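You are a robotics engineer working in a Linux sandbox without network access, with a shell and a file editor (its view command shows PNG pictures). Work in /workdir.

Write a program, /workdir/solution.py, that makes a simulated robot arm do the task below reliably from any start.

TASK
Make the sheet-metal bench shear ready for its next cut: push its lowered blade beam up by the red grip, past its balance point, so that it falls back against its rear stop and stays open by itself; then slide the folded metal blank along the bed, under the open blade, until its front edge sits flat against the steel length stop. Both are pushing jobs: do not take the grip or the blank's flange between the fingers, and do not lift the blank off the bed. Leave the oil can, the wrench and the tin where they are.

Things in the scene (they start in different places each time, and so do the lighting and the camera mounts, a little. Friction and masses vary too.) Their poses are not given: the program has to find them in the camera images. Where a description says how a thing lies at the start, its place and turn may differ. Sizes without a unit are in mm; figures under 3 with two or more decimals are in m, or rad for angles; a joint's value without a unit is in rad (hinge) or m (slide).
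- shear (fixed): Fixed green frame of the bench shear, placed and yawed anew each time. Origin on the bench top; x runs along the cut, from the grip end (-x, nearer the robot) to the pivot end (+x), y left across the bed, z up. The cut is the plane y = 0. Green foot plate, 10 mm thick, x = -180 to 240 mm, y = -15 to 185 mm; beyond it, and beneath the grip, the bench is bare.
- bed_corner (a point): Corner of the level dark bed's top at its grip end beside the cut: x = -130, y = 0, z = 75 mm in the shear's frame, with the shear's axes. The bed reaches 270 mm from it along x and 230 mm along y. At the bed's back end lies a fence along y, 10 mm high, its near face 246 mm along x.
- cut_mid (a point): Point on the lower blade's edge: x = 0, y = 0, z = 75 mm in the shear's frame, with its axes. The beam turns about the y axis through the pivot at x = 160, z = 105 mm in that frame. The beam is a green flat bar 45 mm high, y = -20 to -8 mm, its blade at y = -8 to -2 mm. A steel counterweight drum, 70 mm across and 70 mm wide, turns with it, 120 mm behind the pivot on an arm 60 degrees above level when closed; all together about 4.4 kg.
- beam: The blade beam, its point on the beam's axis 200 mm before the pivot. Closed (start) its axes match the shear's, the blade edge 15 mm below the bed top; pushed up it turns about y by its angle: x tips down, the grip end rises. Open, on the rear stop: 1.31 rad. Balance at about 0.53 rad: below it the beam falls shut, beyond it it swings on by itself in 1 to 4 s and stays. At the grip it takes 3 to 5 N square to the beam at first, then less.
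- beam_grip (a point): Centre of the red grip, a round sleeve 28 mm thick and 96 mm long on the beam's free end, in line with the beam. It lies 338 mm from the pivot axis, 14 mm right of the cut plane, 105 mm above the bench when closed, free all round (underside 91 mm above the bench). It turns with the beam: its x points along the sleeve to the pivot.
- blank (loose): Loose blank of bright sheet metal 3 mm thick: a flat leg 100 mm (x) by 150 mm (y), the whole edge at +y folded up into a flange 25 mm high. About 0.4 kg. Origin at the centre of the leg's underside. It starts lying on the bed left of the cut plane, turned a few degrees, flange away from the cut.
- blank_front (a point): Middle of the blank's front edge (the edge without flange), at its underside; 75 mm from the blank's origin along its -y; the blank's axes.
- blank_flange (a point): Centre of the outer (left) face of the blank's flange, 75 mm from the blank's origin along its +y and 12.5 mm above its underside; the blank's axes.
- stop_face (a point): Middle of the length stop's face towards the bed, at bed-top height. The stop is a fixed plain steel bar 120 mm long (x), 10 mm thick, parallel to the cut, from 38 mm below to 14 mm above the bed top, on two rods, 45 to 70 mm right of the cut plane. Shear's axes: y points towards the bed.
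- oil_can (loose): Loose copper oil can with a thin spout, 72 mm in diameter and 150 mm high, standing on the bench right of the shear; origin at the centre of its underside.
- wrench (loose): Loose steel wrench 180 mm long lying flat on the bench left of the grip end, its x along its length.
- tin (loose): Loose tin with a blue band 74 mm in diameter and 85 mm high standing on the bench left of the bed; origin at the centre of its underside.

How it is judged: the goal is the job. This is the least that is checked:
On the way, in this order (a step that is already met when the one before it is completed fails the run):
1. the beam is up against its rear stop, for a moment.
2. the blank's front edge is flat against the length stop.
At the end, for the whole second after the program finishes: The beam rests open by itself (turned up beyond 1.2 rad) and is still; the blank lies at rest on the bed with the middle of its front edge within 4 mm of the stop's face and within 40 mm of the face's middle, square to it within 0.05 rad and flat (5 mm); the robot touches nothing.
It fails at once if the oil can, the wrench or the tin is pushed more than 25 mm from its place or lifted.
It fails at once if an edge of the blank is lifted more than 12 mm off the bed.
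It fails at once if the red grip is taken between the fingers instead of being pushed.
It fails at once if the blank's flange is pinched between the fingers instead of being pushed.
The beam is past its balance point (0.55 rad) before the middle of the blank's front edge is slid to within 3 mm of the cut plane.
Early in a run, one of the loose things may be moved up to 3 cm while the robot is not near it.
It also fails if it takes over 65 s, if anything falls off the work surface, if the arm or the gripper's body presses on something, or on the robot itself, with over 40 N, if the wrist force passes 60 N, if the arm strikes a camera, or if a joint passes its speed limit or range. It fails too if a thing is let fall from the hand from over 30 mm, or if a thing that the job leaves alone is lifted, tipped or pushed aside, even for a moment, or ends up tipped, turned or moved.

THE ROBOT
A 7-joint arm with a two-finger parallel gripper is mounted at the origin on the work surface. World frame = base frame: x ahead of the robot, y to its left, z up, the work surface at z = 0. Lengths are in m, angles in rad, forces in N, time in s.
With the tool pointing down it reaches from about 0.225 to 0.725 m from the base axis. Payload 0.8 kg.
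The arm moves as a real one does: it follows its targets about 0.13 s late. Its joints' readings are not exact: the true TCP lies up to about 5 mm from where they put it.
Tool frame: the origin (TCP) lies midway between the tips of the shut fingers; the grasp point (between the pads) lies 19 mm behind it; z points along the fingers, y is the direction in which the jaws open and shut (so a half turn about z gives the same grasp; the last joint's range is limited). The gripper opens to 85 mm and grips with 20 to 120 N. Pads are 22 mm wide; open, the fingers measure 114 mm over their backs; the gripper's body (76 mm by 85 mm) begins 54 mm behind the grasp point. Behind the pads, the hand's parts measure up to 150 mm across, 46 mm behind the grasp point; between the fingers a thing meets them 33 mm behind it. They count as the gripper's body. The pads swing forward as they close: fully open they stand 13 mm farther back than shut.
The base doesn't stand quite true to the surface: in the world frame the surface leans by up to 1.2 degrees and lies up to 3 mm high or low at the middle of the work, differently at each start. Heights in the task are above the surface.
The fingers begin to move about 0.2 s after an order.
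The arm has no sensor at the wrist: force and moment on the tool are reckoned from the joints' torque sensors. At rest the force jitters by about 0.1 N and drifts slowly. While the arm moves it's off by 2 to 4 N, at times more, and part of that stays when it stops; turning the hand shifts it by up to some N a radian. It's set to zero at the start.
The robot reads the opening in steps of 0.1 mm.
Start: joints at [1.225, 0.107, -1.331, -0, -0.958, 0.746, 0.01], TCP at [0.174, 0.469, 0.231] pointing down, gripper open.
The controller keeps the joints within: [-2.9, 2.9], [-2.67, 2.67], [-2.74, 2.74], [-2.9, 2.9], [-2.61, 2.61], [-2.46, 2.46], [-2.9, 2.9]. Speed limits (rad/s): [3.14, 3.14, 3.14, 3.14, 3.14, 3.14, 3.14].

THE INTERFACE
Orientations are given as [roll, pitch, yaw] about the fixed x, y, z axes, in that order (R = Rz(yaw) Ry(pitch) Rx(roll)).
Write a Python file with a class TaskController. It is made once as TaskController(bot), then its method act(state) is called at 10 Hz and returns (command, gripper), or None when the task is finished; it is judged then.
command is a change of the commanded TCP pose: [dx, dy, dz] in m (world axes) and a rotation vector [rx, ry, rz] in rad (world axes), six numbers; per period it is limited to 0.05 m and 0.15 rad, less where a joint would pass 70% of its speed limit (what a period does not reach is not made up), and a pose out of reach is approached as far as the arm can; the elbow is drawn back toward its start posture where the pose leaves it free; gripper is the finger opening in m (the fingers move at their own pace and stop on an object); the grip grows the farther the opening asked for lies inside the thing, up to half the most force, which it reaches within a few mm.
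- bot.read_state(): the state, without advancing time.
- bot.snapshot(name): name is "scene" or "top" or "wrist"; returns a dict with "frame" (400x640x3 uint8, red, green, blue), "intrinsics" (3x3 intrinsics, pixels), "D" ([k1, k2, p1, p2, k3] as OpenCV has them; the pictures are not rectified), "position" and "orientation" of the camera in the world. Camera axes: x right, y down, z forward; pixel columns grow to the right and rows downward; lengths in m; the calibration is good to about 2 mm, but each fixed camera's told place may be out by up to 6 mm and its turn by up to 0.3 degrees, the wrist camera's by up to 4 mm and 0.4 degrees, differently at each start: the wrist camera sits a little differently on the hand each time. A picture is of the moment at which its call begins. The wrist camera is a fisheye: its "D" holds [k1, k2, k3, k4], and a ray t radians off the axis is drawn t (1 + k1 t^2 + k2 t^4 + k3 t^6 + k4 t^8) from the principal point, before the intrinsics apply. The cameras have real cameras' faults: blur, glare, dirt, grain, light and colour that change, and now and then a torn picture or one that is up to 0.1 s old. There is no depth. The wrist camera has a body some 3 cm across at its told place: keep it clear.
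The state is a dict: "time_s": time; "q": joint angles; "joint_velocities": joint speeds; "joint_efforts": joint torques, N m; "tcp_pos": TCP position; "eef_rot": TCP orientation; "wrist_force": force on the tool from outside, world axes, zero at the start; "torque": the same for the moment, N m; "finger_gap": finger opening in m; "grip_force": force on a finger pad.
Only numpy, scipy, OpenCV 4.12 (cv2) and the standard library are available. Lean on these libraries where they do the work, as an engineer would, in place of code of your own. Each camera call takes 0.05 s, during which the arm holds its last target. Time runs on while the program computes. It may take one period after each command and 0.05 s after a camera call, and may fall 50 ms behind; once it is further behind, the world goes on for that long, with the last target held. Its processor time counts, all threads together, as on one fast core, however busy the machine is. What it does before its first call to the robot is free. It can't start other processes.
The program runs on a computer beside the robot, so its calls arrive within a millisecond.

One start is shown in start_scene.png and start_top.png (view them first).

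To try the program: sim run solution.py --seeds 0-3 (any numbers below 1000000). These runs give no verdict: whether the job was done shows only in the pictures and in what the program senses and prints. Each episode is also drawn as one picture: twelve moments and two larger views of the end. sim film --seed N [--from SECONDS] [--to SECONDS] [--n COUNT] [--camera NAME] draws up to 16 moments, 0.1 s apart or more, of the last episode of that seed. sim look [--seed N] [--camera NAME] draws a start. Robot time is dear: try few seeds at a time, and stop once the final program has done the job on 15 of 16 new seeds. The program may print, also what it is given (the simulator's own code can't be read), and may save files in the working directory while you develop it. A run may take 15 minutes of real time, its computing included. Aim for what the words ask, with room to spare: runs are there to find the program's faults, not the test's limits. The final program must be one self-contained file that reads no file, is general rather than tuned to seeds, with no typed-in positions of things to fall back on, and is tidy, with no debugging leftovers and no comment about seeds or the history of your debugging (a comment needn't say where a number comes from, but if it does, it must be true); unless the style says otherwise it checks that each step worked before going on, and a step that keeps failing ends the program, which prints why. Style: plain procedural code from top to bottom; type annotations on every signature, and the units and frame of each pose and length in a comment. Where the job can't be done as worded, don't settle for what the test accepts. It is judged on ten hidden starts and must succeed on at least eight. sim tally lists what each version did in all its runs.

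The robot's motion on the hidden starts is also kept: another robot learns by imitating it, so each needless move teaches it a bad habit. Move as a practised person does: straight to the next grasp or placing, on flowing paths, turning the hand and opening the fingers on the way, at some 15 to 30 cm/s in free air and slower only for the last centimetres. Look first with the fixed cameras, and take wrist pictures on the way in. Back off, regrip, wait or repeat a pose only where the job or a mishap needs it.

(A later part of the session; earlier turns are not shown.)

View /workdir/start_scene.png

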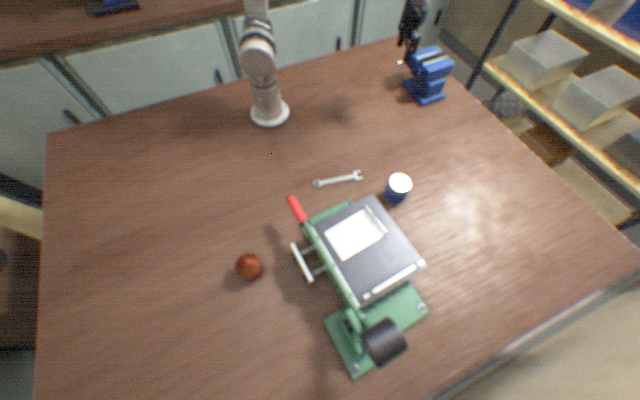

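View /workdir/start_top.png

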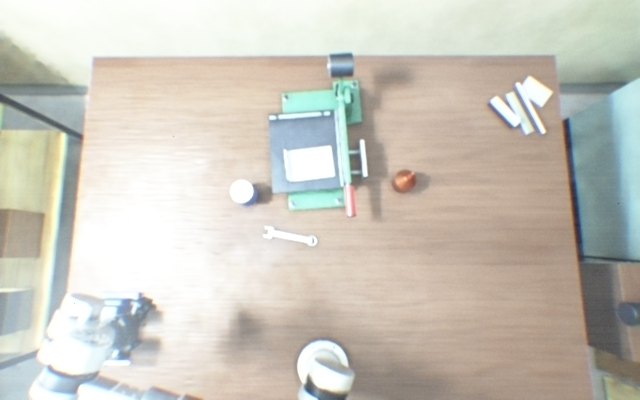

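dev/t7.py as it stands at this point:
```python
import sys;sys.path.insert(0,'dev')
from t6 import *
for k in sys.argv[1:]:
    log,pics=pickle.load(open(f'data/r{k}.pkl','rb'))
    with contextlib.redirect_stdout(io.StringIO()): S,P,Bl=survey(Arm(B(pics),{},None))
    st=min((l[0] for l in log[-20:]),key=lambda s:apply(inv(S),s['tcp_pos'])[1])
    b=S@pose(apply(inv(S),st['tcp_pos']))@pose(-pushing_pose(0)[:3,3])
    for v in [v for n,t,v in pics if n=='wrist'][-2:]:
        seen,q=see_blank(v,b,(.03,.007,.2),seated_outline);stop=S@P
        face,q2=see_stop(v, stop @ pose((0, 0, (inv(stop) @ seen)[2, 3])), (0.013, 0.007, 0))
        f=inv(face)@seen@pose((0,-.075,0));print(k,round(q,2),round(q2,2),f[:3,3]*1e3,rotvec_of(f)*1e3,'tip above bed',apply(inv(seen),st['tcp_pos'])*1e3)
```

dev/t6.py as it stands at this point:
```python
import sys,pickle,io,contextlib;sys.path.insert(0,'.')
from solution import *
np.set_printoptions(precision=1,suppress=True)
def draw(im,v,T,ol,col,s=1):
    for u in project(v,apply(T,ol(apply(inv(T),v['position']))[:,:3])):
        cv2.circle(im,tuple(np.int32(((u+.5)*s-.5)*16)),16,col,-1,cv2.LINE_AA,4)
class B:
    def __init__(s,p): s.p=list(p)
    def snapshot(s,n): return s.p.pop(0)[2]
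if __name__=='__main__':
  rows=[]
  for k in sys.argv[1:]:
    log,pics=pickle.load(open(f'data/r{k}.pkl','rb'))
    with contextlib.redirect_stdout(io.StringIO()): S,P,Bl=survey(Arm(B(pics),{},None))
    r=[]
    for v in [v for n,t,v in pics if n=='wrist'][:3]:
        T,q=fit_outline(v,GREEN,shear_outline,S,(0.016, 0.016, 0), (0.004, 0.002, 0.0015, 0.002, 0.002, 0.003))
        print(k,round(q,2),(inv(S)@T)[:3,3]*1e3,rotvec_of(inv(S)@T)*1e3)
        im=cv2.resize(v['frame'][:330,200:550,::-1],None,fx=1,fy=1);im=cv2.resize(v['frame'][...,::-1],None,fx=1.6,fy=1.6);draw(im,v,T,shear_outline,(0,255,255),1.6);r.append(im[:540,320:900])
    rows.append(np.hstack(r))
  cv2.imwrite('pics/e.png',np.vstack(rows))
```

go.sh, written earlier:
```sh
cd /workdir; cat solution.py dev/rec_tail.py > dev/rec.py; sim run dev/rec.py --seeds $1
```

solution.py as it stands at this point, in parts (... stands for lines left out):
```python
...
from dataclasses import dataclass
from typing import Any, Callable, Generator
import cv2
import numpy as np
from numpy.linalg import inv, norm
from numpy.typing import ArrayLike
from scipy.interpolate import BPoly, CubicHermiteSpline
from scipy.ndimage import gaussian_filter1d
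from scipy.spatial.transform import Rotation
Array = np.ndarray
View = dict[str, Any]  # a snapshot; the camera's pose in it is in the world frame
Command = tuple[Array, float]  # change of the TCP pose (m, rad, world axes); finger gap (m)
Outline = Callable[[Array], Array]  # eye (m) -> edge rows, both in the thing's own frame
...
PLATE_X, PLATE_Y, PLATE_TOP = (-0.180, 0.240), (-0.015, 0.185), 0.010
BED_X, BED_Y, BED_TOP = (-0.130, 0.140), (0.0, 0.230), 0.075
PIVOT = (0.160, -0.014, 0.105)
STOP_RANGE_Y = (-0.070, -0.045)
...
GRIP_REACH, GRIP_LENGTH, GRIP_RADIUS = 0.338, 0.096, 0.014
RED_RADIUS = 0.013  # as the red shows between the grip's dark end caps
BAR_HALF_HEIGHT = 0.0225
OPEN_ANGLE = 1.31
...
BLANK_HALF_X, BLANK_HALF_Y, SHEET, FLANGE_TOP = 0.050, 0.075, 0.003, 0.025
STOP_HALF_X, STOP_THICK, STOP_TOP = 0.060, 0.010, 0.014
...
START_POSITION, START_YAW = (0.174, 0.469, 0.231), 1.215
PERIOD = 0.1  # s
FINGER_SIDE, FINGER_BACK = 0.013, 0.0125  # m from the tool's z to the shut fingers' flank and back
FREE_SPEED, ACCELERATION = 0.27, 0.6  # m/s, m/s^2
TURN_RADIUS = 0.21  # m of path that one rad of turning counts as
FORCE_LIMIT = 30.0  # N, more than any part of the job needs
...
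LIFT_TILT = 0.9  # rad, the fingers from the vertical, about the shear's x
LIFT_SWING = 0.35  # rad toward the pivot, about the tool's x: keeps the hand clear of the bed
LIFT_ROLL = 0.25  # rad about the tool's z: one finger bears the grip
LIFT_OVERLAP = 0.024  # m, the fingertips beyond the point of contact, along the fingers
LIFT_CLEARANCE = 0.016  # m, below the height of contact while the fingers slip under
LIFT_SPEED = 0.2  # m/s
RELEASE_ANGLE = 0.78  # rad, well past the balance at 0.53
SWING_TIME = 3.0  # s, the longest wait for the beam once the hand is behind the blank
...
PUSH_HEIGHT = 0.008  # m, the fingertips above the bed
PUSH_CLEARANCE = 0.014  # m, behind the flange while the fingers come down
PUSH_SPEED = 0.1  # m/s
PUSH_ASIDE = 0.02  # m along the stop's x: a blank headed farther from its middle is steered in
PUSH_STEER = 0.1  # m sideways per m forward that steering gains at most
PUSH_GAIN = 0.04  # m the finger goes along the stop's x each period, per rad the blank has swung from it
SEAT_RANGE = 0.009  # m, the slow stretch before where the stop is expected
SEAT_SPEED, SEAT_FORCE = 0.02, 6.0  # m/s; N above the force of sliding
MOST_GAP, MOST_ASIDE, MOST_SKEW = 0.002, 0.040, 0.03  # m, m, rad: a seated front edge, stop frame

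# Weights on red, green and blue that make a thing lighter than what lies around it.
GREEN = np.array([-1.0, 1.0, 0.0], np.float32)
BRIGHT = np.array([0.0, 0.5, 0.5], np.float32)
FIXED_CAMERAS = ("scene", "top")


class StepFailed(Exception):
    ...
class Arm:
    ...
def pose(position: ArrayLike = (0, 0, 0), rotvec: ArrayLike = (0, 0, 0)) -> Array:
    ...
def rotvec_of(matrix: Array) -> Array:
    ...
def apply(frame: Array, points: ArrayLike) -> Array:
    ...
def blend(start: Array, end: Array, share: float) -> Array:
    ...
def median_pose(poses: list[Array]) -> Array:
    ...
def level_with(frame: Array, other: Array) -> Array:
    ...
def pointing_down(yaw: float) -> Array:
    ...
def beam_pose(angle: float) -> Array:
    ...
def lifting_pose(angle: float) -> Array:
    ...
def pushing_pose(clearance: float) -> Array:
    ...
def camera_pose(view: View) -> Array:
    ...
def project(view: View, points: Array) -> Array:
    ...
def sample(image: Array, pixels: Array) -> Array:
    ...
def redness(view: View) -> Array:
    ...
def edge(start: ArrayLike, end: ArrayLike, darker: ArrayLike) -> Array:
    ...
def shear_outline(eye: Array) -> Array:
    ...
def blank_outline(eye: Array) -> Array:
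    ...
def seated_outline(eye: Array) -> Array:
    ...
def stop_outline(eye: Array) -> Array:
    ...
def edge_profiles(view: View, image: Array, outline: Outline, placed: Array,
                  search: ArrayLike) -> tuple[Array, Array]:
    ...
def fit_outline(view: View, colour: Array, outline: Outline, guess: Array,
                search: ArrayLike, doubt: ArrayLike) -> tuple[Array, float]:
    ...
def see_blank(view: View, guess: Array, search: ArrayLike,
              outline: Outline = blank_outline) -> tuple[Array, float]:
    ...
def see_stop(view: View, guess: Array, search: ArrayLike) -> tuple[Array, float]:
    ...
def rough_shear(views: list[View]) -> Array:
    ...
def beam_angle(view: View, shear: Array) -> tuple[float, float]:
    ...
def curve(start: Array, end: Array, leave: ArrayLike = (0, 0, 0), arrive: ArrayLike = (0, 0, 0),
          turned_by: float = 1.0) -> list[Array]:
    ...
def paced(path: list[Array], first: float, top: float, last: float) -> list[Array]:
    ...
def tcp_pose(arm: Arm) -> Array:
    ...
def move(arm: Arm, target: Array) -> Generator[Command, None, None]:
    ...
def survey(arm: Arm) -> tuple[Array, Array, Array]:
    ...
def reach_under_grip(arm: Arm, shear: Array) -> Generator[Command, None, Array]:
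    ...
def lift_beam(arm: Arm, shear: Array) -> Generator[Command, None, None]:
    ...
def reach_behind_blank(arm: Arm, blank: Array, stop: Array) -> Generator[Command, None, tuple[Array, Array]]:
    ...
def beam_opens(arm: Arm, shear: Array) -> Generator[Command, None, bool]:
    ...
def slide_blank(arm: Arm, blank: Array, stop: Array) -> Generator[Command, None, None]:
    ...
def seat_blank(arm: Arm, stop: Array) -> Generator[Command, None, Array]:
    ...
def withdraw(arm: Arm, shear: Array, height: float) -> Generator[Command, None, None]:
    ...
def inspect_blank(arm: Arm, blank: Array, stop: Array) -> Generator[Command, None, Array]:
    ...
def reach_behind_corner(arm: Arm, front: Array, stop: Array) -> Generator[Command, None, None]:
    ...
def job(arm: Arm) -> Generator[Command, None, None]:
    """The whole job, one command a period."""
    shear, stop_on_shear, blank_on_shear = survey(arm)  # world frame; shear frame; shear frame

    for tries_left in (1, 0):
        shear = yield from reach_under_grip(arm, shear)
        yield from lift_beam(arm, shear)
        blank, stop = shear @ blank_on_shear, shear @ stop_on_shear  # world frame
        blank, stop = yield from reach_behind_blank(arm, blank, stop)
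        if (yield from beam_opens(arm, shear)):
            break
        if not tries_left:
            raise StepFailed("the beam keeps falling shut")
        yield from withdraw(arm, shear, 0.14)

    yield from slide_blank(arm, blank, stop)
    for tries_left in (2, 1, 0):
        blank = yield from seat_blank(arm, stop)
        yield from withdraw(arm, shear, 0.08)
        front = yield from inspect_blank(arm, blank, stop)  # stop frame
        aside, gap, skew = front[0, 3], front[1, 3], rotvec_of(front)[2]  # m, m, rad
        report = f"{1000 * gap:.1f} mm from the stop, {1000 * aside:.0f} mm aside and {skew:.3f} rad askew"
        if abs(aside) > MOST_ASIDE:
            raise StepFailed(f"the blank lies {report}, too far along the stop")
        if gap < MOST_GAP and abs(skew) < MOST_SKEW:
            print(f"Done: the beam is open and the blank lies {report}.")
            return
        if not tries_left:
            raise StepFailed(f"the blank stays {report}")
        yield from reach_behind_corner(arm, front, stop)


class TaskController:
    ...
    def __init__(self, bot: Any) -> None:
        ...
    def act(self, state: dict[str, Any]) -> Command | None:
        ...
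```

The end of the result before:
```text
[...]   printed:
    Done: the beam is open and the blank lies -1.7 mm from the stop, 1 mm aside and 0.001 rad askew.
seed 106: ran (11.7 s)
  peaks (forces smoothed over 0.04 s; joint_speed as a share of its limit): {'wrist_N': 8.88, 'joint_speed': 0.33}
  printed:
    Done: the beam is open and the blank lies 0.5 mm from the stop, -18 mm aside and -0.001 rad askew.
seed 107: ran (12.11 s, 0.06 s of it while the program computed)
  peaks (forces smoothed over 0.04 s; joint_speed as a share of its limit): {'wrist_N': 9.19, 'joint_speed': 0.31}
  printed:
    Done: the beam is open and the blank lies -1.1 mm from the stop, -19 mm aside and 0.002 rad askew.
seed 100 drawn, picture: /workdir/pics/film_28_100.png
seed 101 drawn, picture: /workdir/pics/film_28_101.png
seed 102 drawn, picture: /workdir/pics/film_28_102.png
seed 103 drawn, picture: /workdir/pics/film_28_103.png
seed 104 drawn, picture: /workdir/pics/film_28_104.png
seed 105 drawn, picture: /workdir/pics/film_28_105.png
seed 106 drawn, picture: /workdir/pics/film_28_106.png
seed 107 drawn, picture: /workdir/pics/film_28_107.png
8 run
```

```bash
cd /workdir; sh dev/go.sh 101; python3 dev/t7.py 11; python3 - <<'E'
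import sys;sys.path.insert(0,'dev')
from t6 import *
log,pics=pickle.load(open('data/r11.pkl','rb'))
S,P,Bl=survey(Arm(B(pics),{},None))
st=min((l[0] for l in log[-20:]),key=lambda s:apply(inv(S),s['tcp_pos'])[1])
b=S@pose(apply(inv(S),st['tcp_pos']))@pose(-pushing_pose(0)[:3,3])
v=[v for n,t,v in pics if n=='wrist'][-2]
im=cv2.resize(v['frame'][...,::-1],None,fx=4,fy=4,interpolation=cv2.INTER_CUBIC)
seen,q=see_blank(v,b,(.03,.007,.2),seated_outline);draw(im,v,seen,blank_outline,(0,0,255),4);stop=S@P
face,q2=see_stop(v,level_with(stop,seen),(0.01,0.007,0));draw(im,v,face,stop_outline,(255,0,0),4);print(q,q2,(inv(b)@seen)[:3,3]*1e3,(inv(stop)@face)[:3,3]*1e3)
cv2.imwrite('pics/e.png',im[300:1400,1150:])
E
```

View /workdir/pics/e.png

View /workdir/pics/film_28_101.png

```text
seed 101: ran (16.96 s, 0.06 s of it while the program computed)
  peaks (forces smoothed over 0.04 s; joint_speed as a share of its limit): {'wrist_N': 8.32, 'joint_speed': 0.37}
  printed:
    Stopped: the blank stays 2.3 mm from the stop, 7 mm aside and -0.002 rad askew.
    rec 11
seed 101 drawn, picture: /workdir/pics/film_29_101.png
1 run
11 0.93 0.88 [6.9 2.2 0. ] [-0.1 -0.  -3. ] tip above bed [ 1.4 87.3 10.7]
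11 0.86 0.92 [7.  2.1 0. ] [-0.2 -0.1 -1.6] tip above bed [ 1.2 87.2 11.4]
0.9342105263157895 0.875 [-1.7  0.2 -2.7] [-5.2 -6.  -1.1]
```

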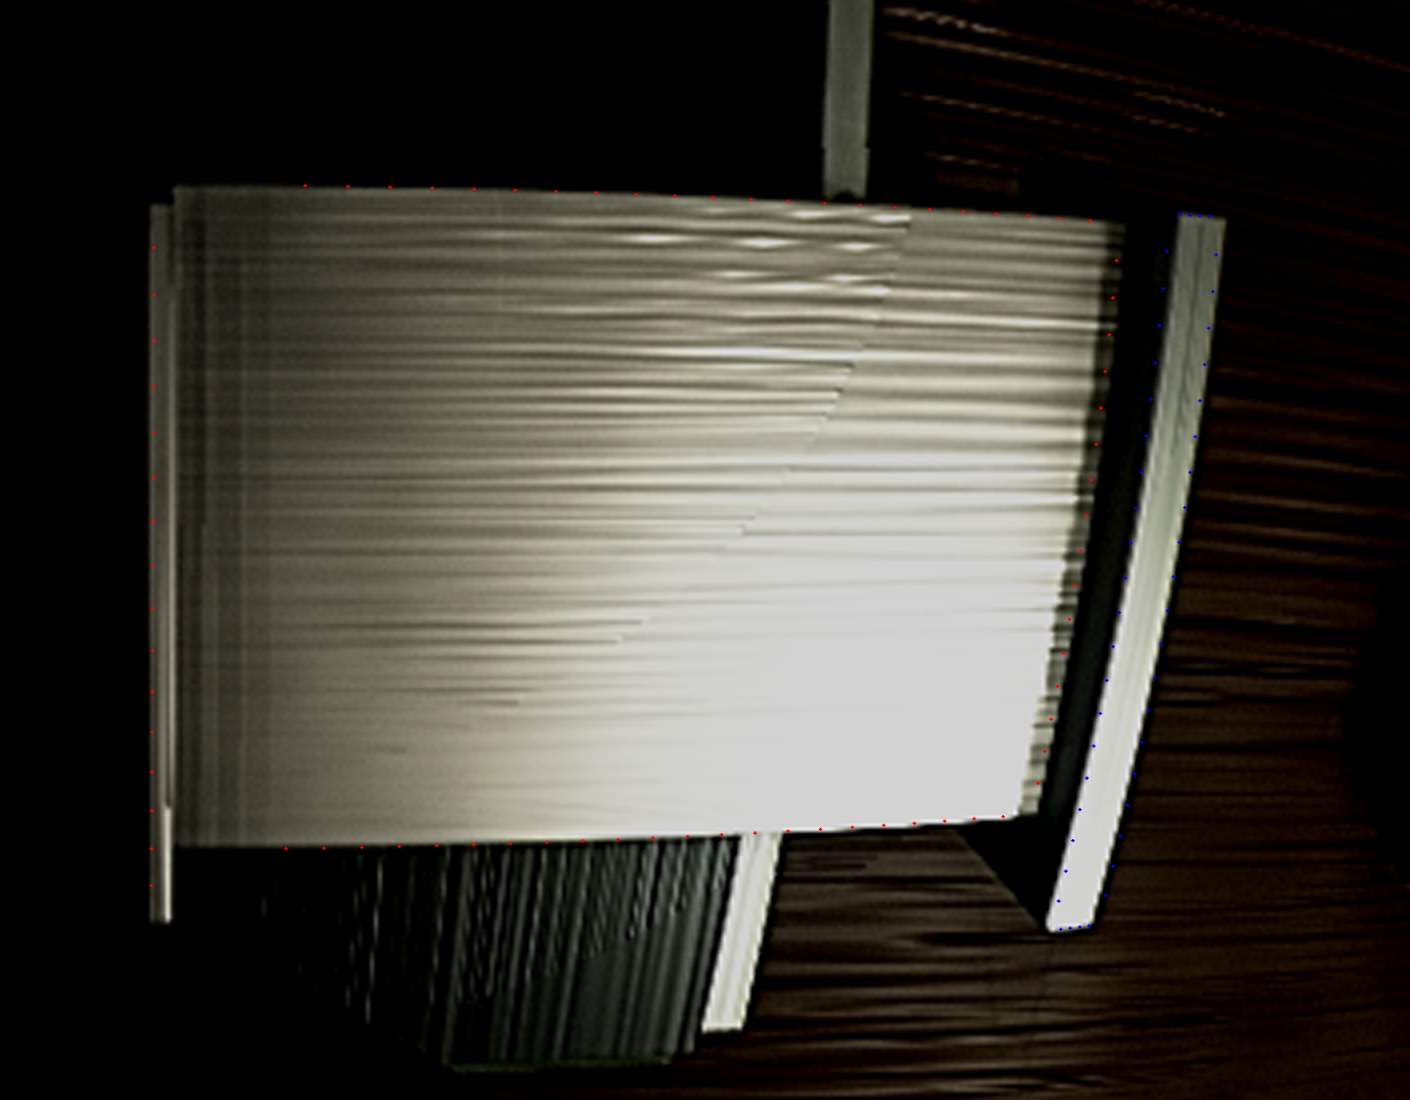

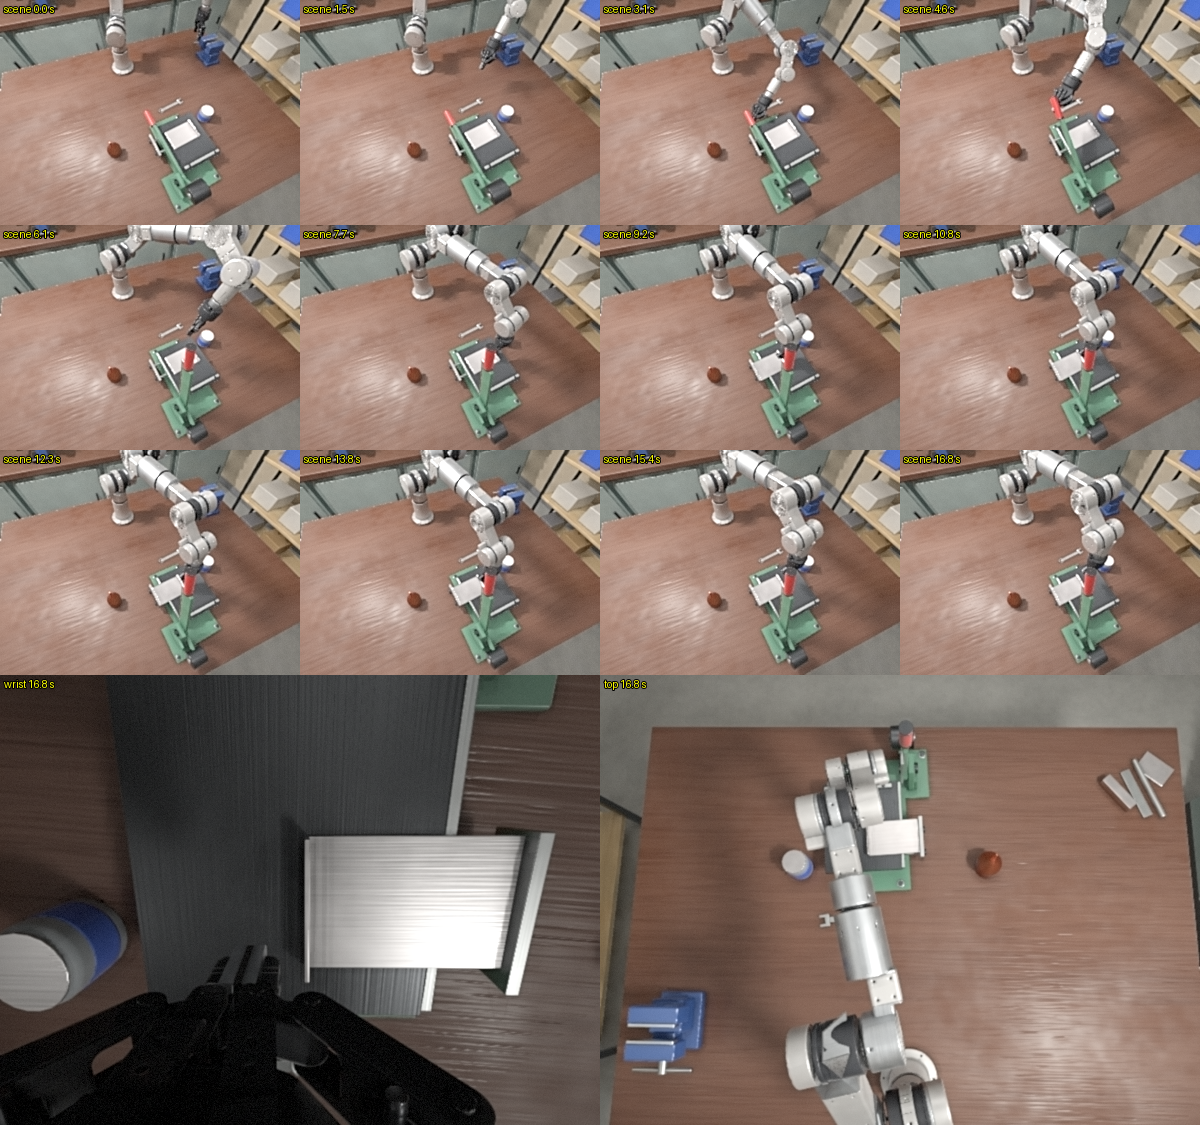

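```bash
cd /workdir; python3 - <<'E'
s=open('solution.py').read()
a="MOST_GAP, MOST_ASIDE, MOST_SKEW = 0.002, 0.040, 0.03  # m, m, rad: a seated front edge, stop frame\n"
assert a in s
s=s.replace(a,"""
# How the seated blank's front edge may look in the last picture (stop frame).
MOST_GAP = 0.004  # m; the picture gives it to about 3 mm, the touch itself is felt
MOST_ASIDE, MOST_SKEW = 0.040, 0.03  # m, rad
""")
s=s.replace('''report = f"{1000 * gap:.1f} mm from the stop, {1000 * aside:.0f} mm aside and {skew:.3f} rad askew"''','''report = f"gap {1000 * gap:.1f} mm, {1000 * aside:.0f} mm aside, {skew:.3f} rad askew, as seen"''')
s=s.replace('f"the blank lies {report}, too far along the stop"','f"the blank lies too far along the stop ({report})"')
s=s.replace('f"Done: the beam is open and the blank lies {report}."','f"Done: the beam is open and the blank is at the stop ({report})."')
s=s.replace('f"the blank stays {report}"','f"the blank will not sit flat against the stop ({report})"')
open('solution.py','w').write(s)
E
sim run solution.py --seeds 200-207 | grep -v drawn
```

```text
seed 200: ran (11.4 s)
  peaks (forces smoothed over 0.04 s; joint_speed as a share of its limit): {'wrist_N': 9.01, 'joint_speed': 0.35}
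  printed:
    Done: the beam is open and the blank is at the stop (gap 1.3 mm, -20 mm aside, 0.001 rad askew, as seen).
seed 201: ran (11.95 s)
  peaks (forces smoothed over 0.04 s; joint_speed as a share of its limit): {'wrist_N': 9.1, 'joint_speed': 0.3}
  printed:
    Done: the beam is open and the blank is at the stop (gap 0.4 mm, 5 mm aside, -0.016 rad askew, as seen).
seed 202: ran (12.25 s)
  peaks (forces smoothed over 0.04 s; joint_speed as a share of its limit): {'wrist_N': 10.41, 'joint_speed': 0.31}
  printed:
    Done: the beam is open and the blank is at the stop (gap -0.6 mm, -8 mm aside, -0.006 rad askew, as seen).
seed 203: ran (11.99 s, 0.09 s of it while the program computed)
  peaks (forces smoothed over 0.04 s; joint_speed as a share of its limit): {'wrist_N': 9.59, 'joint_speed': 0.35}
  printed:
    Done: the beam is open and the blank is at the stop (gap 1.3 mm, -8 mm aside, -0.007 rad askew, as seen).
seed 204: ran (11.77 s, 0.12 s of it while the program computed)
  peaks (forces smoothed over 0.04 s; joint_speed as a share of its limit): {'wrist_N': 8.14, 'joint_speed': 0.42}
  printed:
    Done: the beam is open and the blank is at the stop (gap -1.5 mm, 1 mm aside, 0.003 rad askew, as seen).
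seed 205: ran (12.61 s, 0.06 s of it while the program computed)
  peaks (forces smoothed over 0.04 s; joint_speed as a share of its limit): {'wrist_N': 8.31, 'joint_speed': 0.33}
  printed:
    Done: the beam is open and the blank is at the stop (gap -0.7 mm, -11 mm aside, -0.017 rad askew, as seen).
seed 206: ran (12.15 s)
  peaks (forces smoothed over 0.04 s; joint_speed as a share of its limit): {'wrist_N': 8.73, 'joint_speed': 0.35}
  printed:
    Done: the beam is open and the blank is at the stop (gap 0.7 mm, 7 mm aside, -0.004 rad askew, as seen).
seed 207: ran (11.8 s, 0.05 s of it while the program computed)
  peaks (forces smoothed over 0.04 s; joint_speed as a share of its limit): {'wrist_N': 8.44, 'joint_speed': 0.34}
  printed:
    Done: the beam is open and the blank is at the stop (gap -1.6 mm, -4 mm aside, -0.006 rad askew, as seen).
8 run
```

```bash
cd /workdir; sim run solution.py --seeds 208-215 | grep -v drawn; python3 - <<'E'
import cv2,glob,numpy as np
for nm,seeds in (('a',range(200,208)),('b',range(208,216))):
    rows=[]
    for s in seeds:
        im=cv2.imread(glob.glob(f'pics/film_*_{s}.png')[0])
        first=cv2.resize(im[50:225,60:260],(257,225));last=cv2.resize(im[500:675,960:1160],(257,225))
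        r=np.hstack([np.vstack([first,last]),im[675:,200:600],im[675:,740:1080]]);cv2.putText(r,str(s),(5,25),0,.9,(0,255,255),2);rows.append(r)
    cv2.imwrite(f'pics/end_{nm}.png',np.vstack([np.hstack(rows[i:i+2]) for i in range(0,8,2)]))
E
```

View /workdir/pics/end_a.png

View /workdir/pics/end_b.png

```text
seed 208: ran (11.15 s)
  peaks (forces smoothed over 0.04 s; joint_speed as a share of its limit): {'wrist_N': 8.2, 'joint_speed': 0.38}
  printed:
    Done: the beam is open and the blank is at the stop (gap 0.1 mm, -9 mm aside, -0.009 rad askew, as seen).
seed 209: ran (11.6 s)
  peaks (forces smoothed over 0.04 s; joint_speed as a share of its limit): {'wrist_N': 7.82, 'joint_speed': 0.41}
  printed:
    Done: the beam is open and the blank is at the stop (gap -0.2 mm, -13 mm aside, -0.004 rad askew, as seen).
seed 210: ran (11.6 s)
  peaks (forces smoothed over 0.04 s; joint_speed as a share of its limit): {'wrist_N': 8.23, 'joint_speed': 0.32}
  printed:
    Done: the beam is open and the blank is at the stop (gap -0.0 mm, 11 mm aside, -0.008 rad askew, as seen).
seed 211: ran (11.58 s, 0.08 s of it while the program computed)
  peaks (forces smoothed over 0.04 s; joint_speed as a share of its limit): {'wrist_N': 7.42, 'joint_speed': 0.37}
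  printed:
    Done: the beam is open and the blank is at the stop (gap -1.5 mm, -23 mm aside, -0.004 rad askew, as seen).
seed 212: ran (11.75 s)
  peaks (forces smoothed over 0.04 s; joint_speed as a share of its limit): {'wrist_N': 10.71, 'joint_speed': 0.29}
  printed:
    Done: the beam is open and the blank is at the stop (gap 0.0 mm, -2 mm aside, -0.001 rad askew, as seen).
seed 213: ran (11.05 s)
  peaks (forces smoothed over 0.04 s; joint_speed as a share of its limit): {'wrist_N': 9.57, 'joint_speed': 0.33}
  printed:
    Done: the beam is open and the blank is at the stop (gap 0.6 mm, -11 mm aside, -0.014 rad askew, as seen).
seed 214: ran (11.4 s)
  peaks (forces smoothed over 0.04 s; joint_speed as a share of its limit): {'wrist_N': 9.23, 'joint_speed': 0.31}
  printed:
    Done: the beam is open and the blank is at the stop (gap -0.2 mm, -12 mm aside, -0.002 rad askew, as seen).
seed 215: ran (12.05 s)
  peaks (forces smoothed over 0.04 s; joint_speed as a share of its limit): {'wrist_N': 9.14, 'joint_speed': 0.29}
  printed:
    Done: the beam is open and the blank is at the stop (gap -1.1 mm, 1 mm aside, -0.003 rad askew, as seen).
8 run
```

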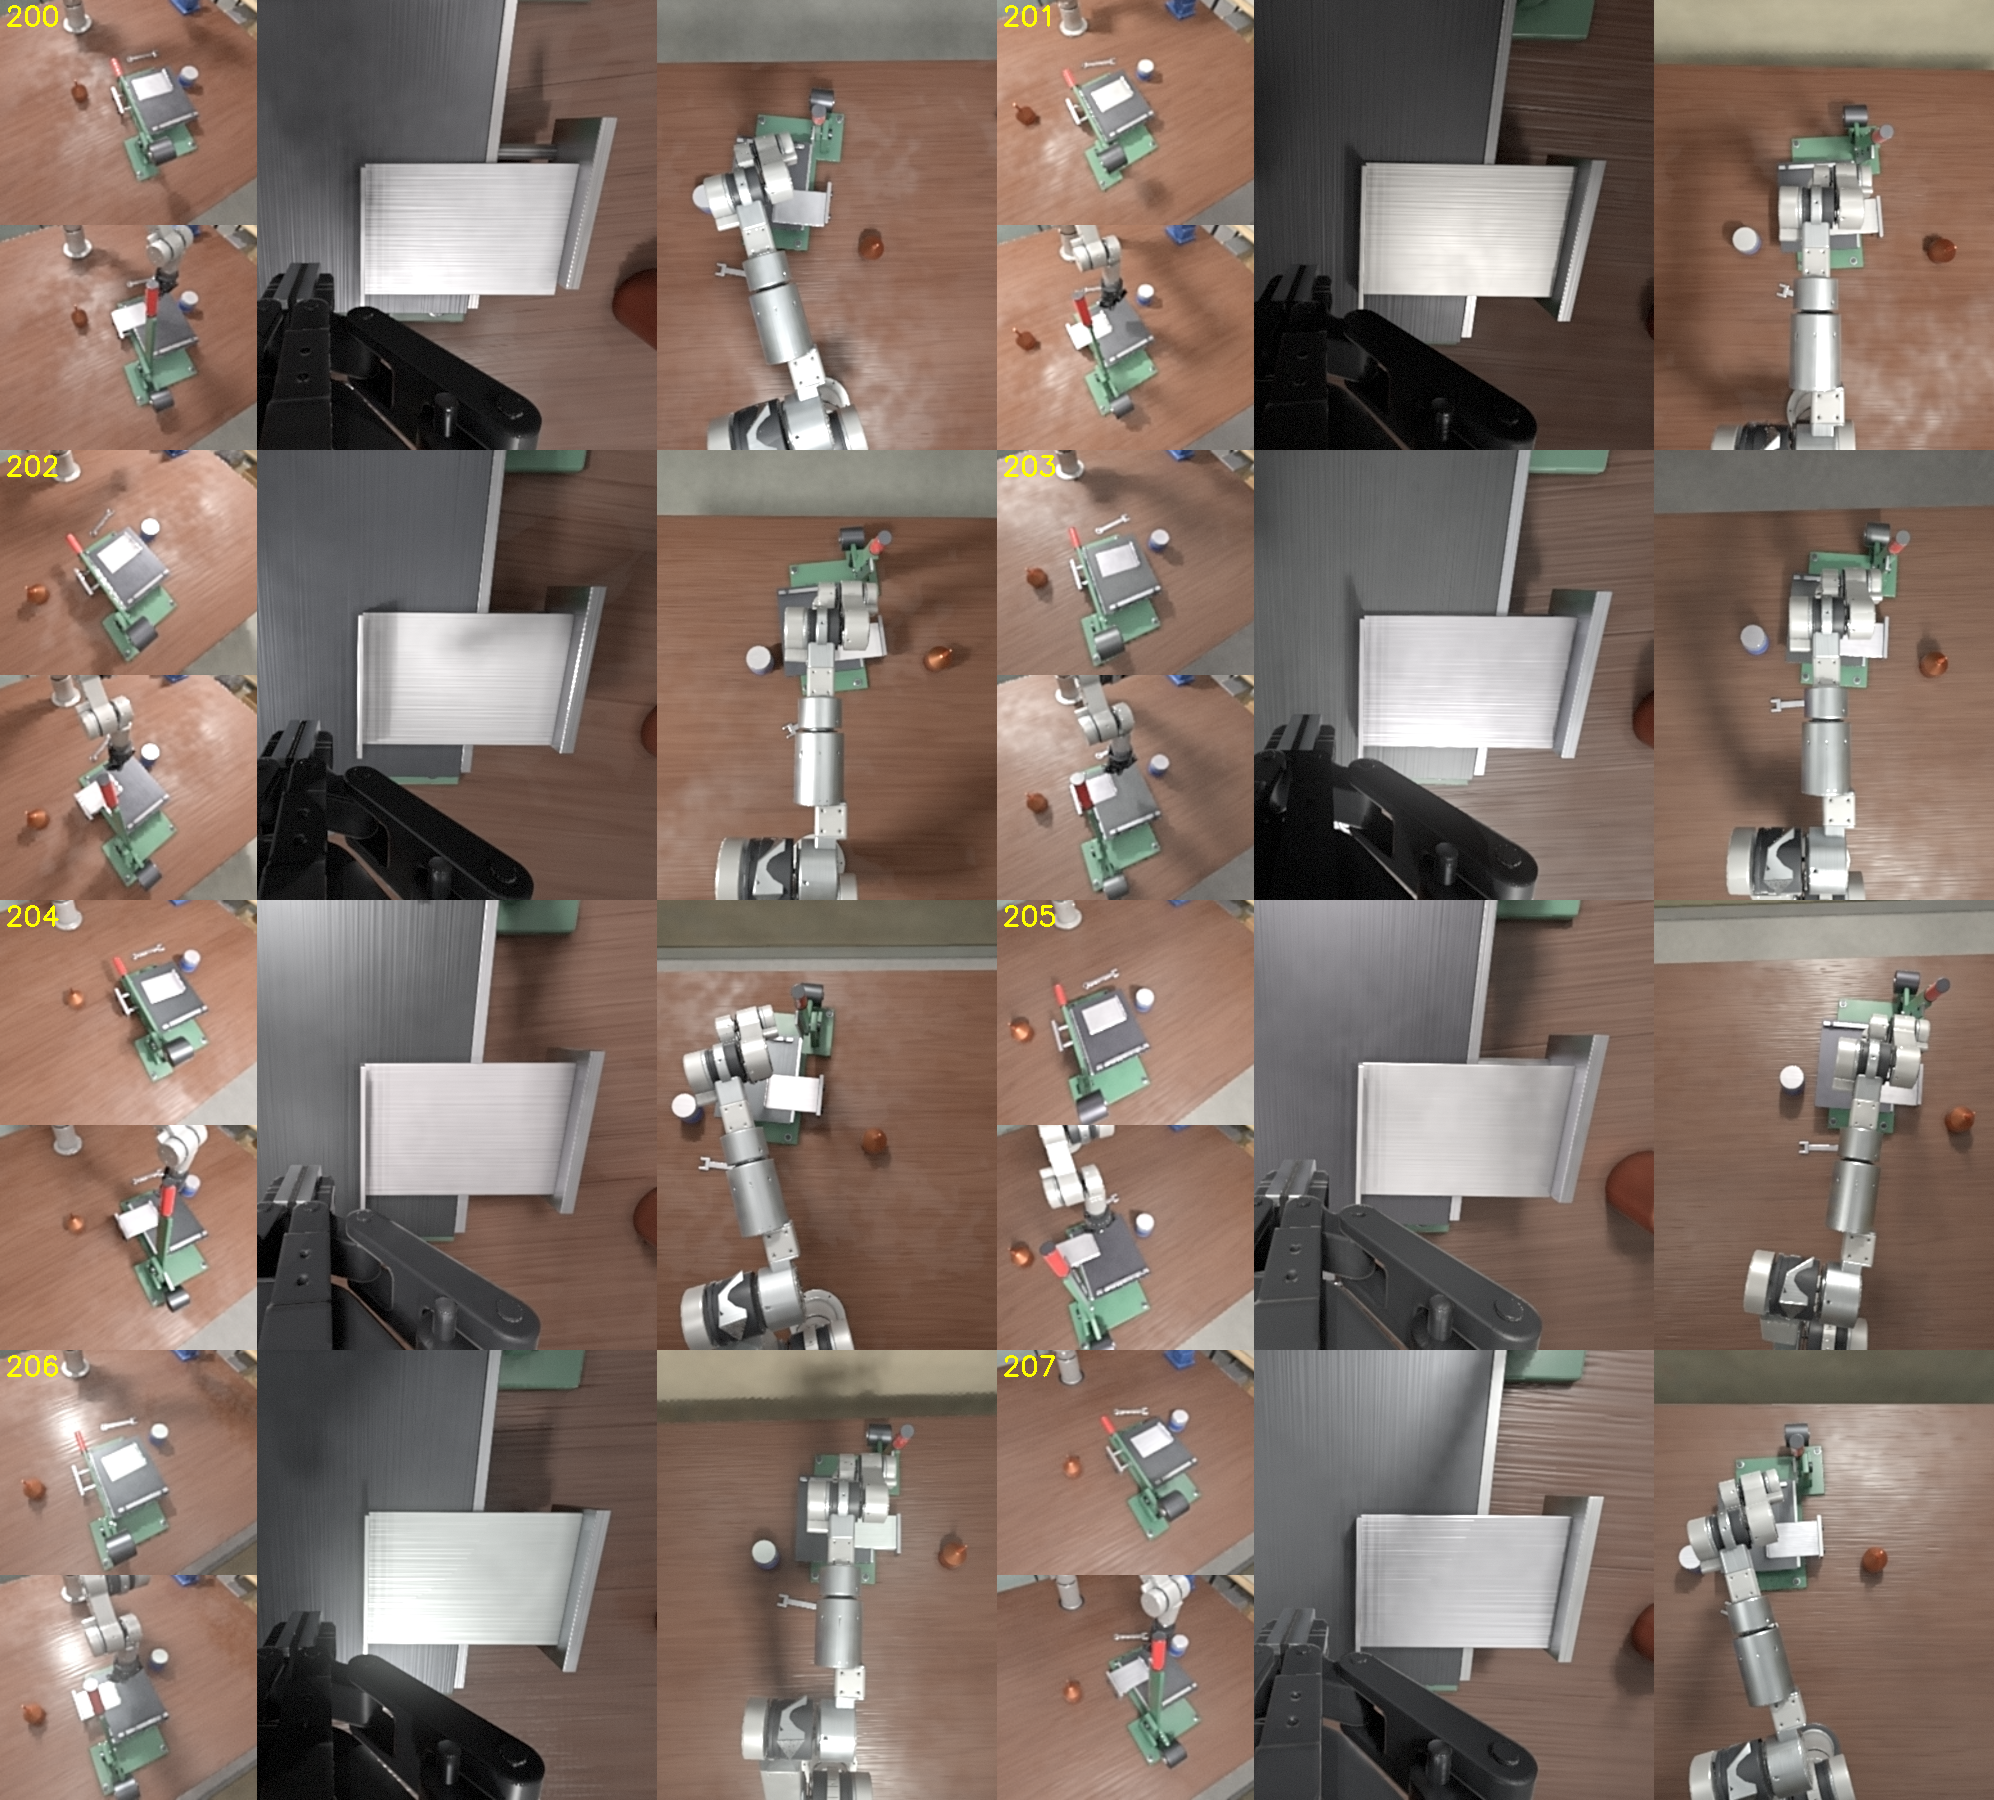

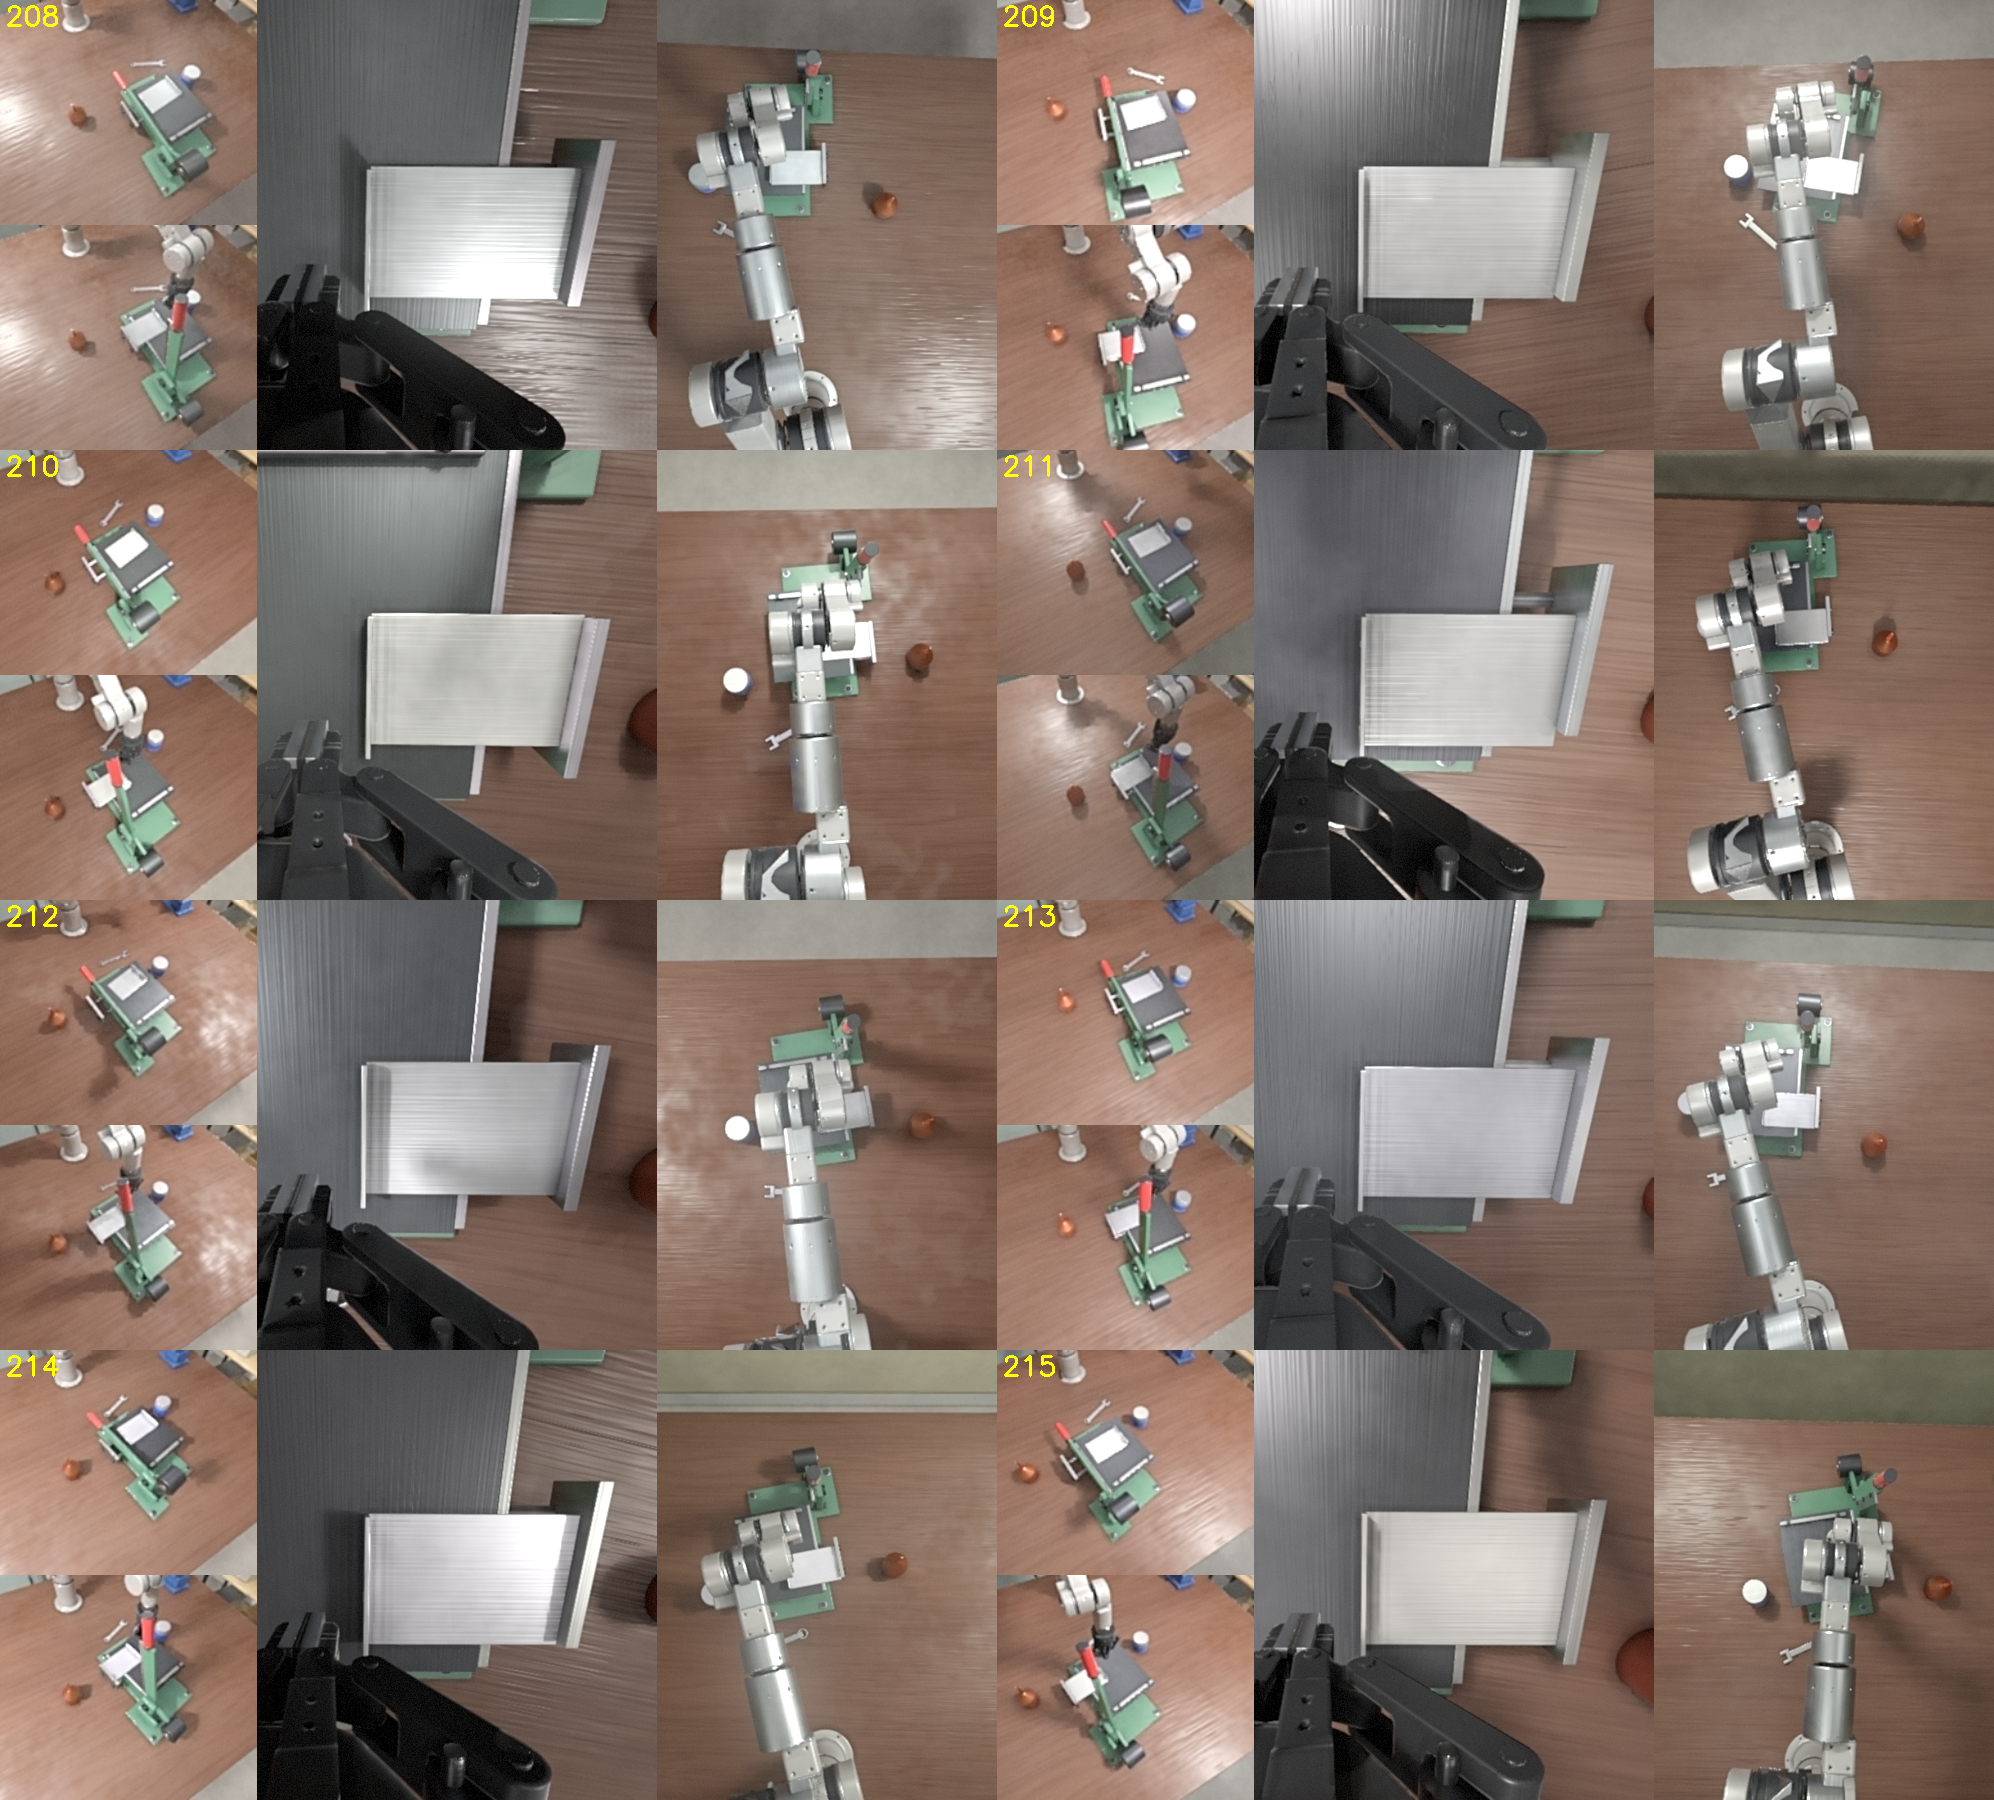

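```bash
cd /workdir; grep -n -i -E "dbg|seed|open\(|pickle|print" solution.py; awk 'length>110' solution.py; python3 - <<'E'
import ast
t=ast.parse(open('solution.py').read())
print('unannotated',[f.name for f in ast.walk(t) if isinstance(f,ast.FunctionDef) and (f.returns is None or any(a.annotation is None and a.arg!='self' for a in f.args.args))])
N=[n for n in ast.walk(t) if isinstance(n,ast.Name)]
used={n.id for n in N if isinstance(n.ctx,ast.Load)}
print('unused',({n.id for n in N}|{f.name for f in t.body if isinstance(f,ast.FunctionDef)})-used)
E
sim tally | tail -20
```

```text
606:            print(f"Done: the beam is open and the blank is at the stop ({report}).")
625:            print(f"Stopped: {failure}.")
unannotated []
unused {'_'}
version 1, dev/grab.py: 8 runs, on seeds 0-7; peak wrist force 1 N, highest fall 0 mm, largest shift of a thing to be left alone 0 mm
version 2, dev/ex1.py: 1 runs, on seeds 4; peak wrist force 2 N, highest fall 0 mm, largest shift of a thing to be left alone 0 mm
version 3, dev/rec.py: 1 runs, on seeds 4; peak wrist force 8 N, highest fall 0 mm, largest shift of a thing to be left alone 0 mm
version 4, dev/rec.py: 1 runs, on seeds 3; peak wrist force 9 N, highest fall 0 mm, largest shift of a thing to be left alone 0 mm
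version 5, dev/rec.py: 4 runs, on seeds 0-2,5; peak wrist force 9 N, highest fall 0 mm, largest shift of a thing to be left alone 0 mm
version 6, dev/rec_fault.py: 1 runs, on seeds 6; peak wrist force 8 N, highest fall 0 mm, largest shift of a thing to be left alone 0 mm
version 7, dev/rec_drift.py: 1 runs, on seeds 5; peak wrist force 8 N, highest fall 0 mm, largest shift of a thing to be left alone 0 mm
version 8, dev/rec_drift.py: 1 runs, on seeds 5; peak wrist force 10 N, highest fall 0 mm, largest shift of a thing to be left alone 0 mm
version 9, dev/rec.py: 2 runs, on seeds 0,7; peak wrist force 9 N, highest fall 0 mm, largest shift of a thing to be left alone 0 mm
version 10, solution.py: 8 runs, on seeds 100-107; peak wrist force 11 N, highest fall 0 mm, largest shift of a thing to be left alone 0 mm
version 11, dev/rec.py: 1 runs, on seeds 101; peak wrist force 8 N, highest fall 0 mm, largest shift of a thing to be left alone 0 mm
version 12, solution.py as it stands: 16 runs, on seeds 200-215; peak wrist force 11 N, highest fall 0 mm, largest shift of a thing to be left alone 0 mm
```

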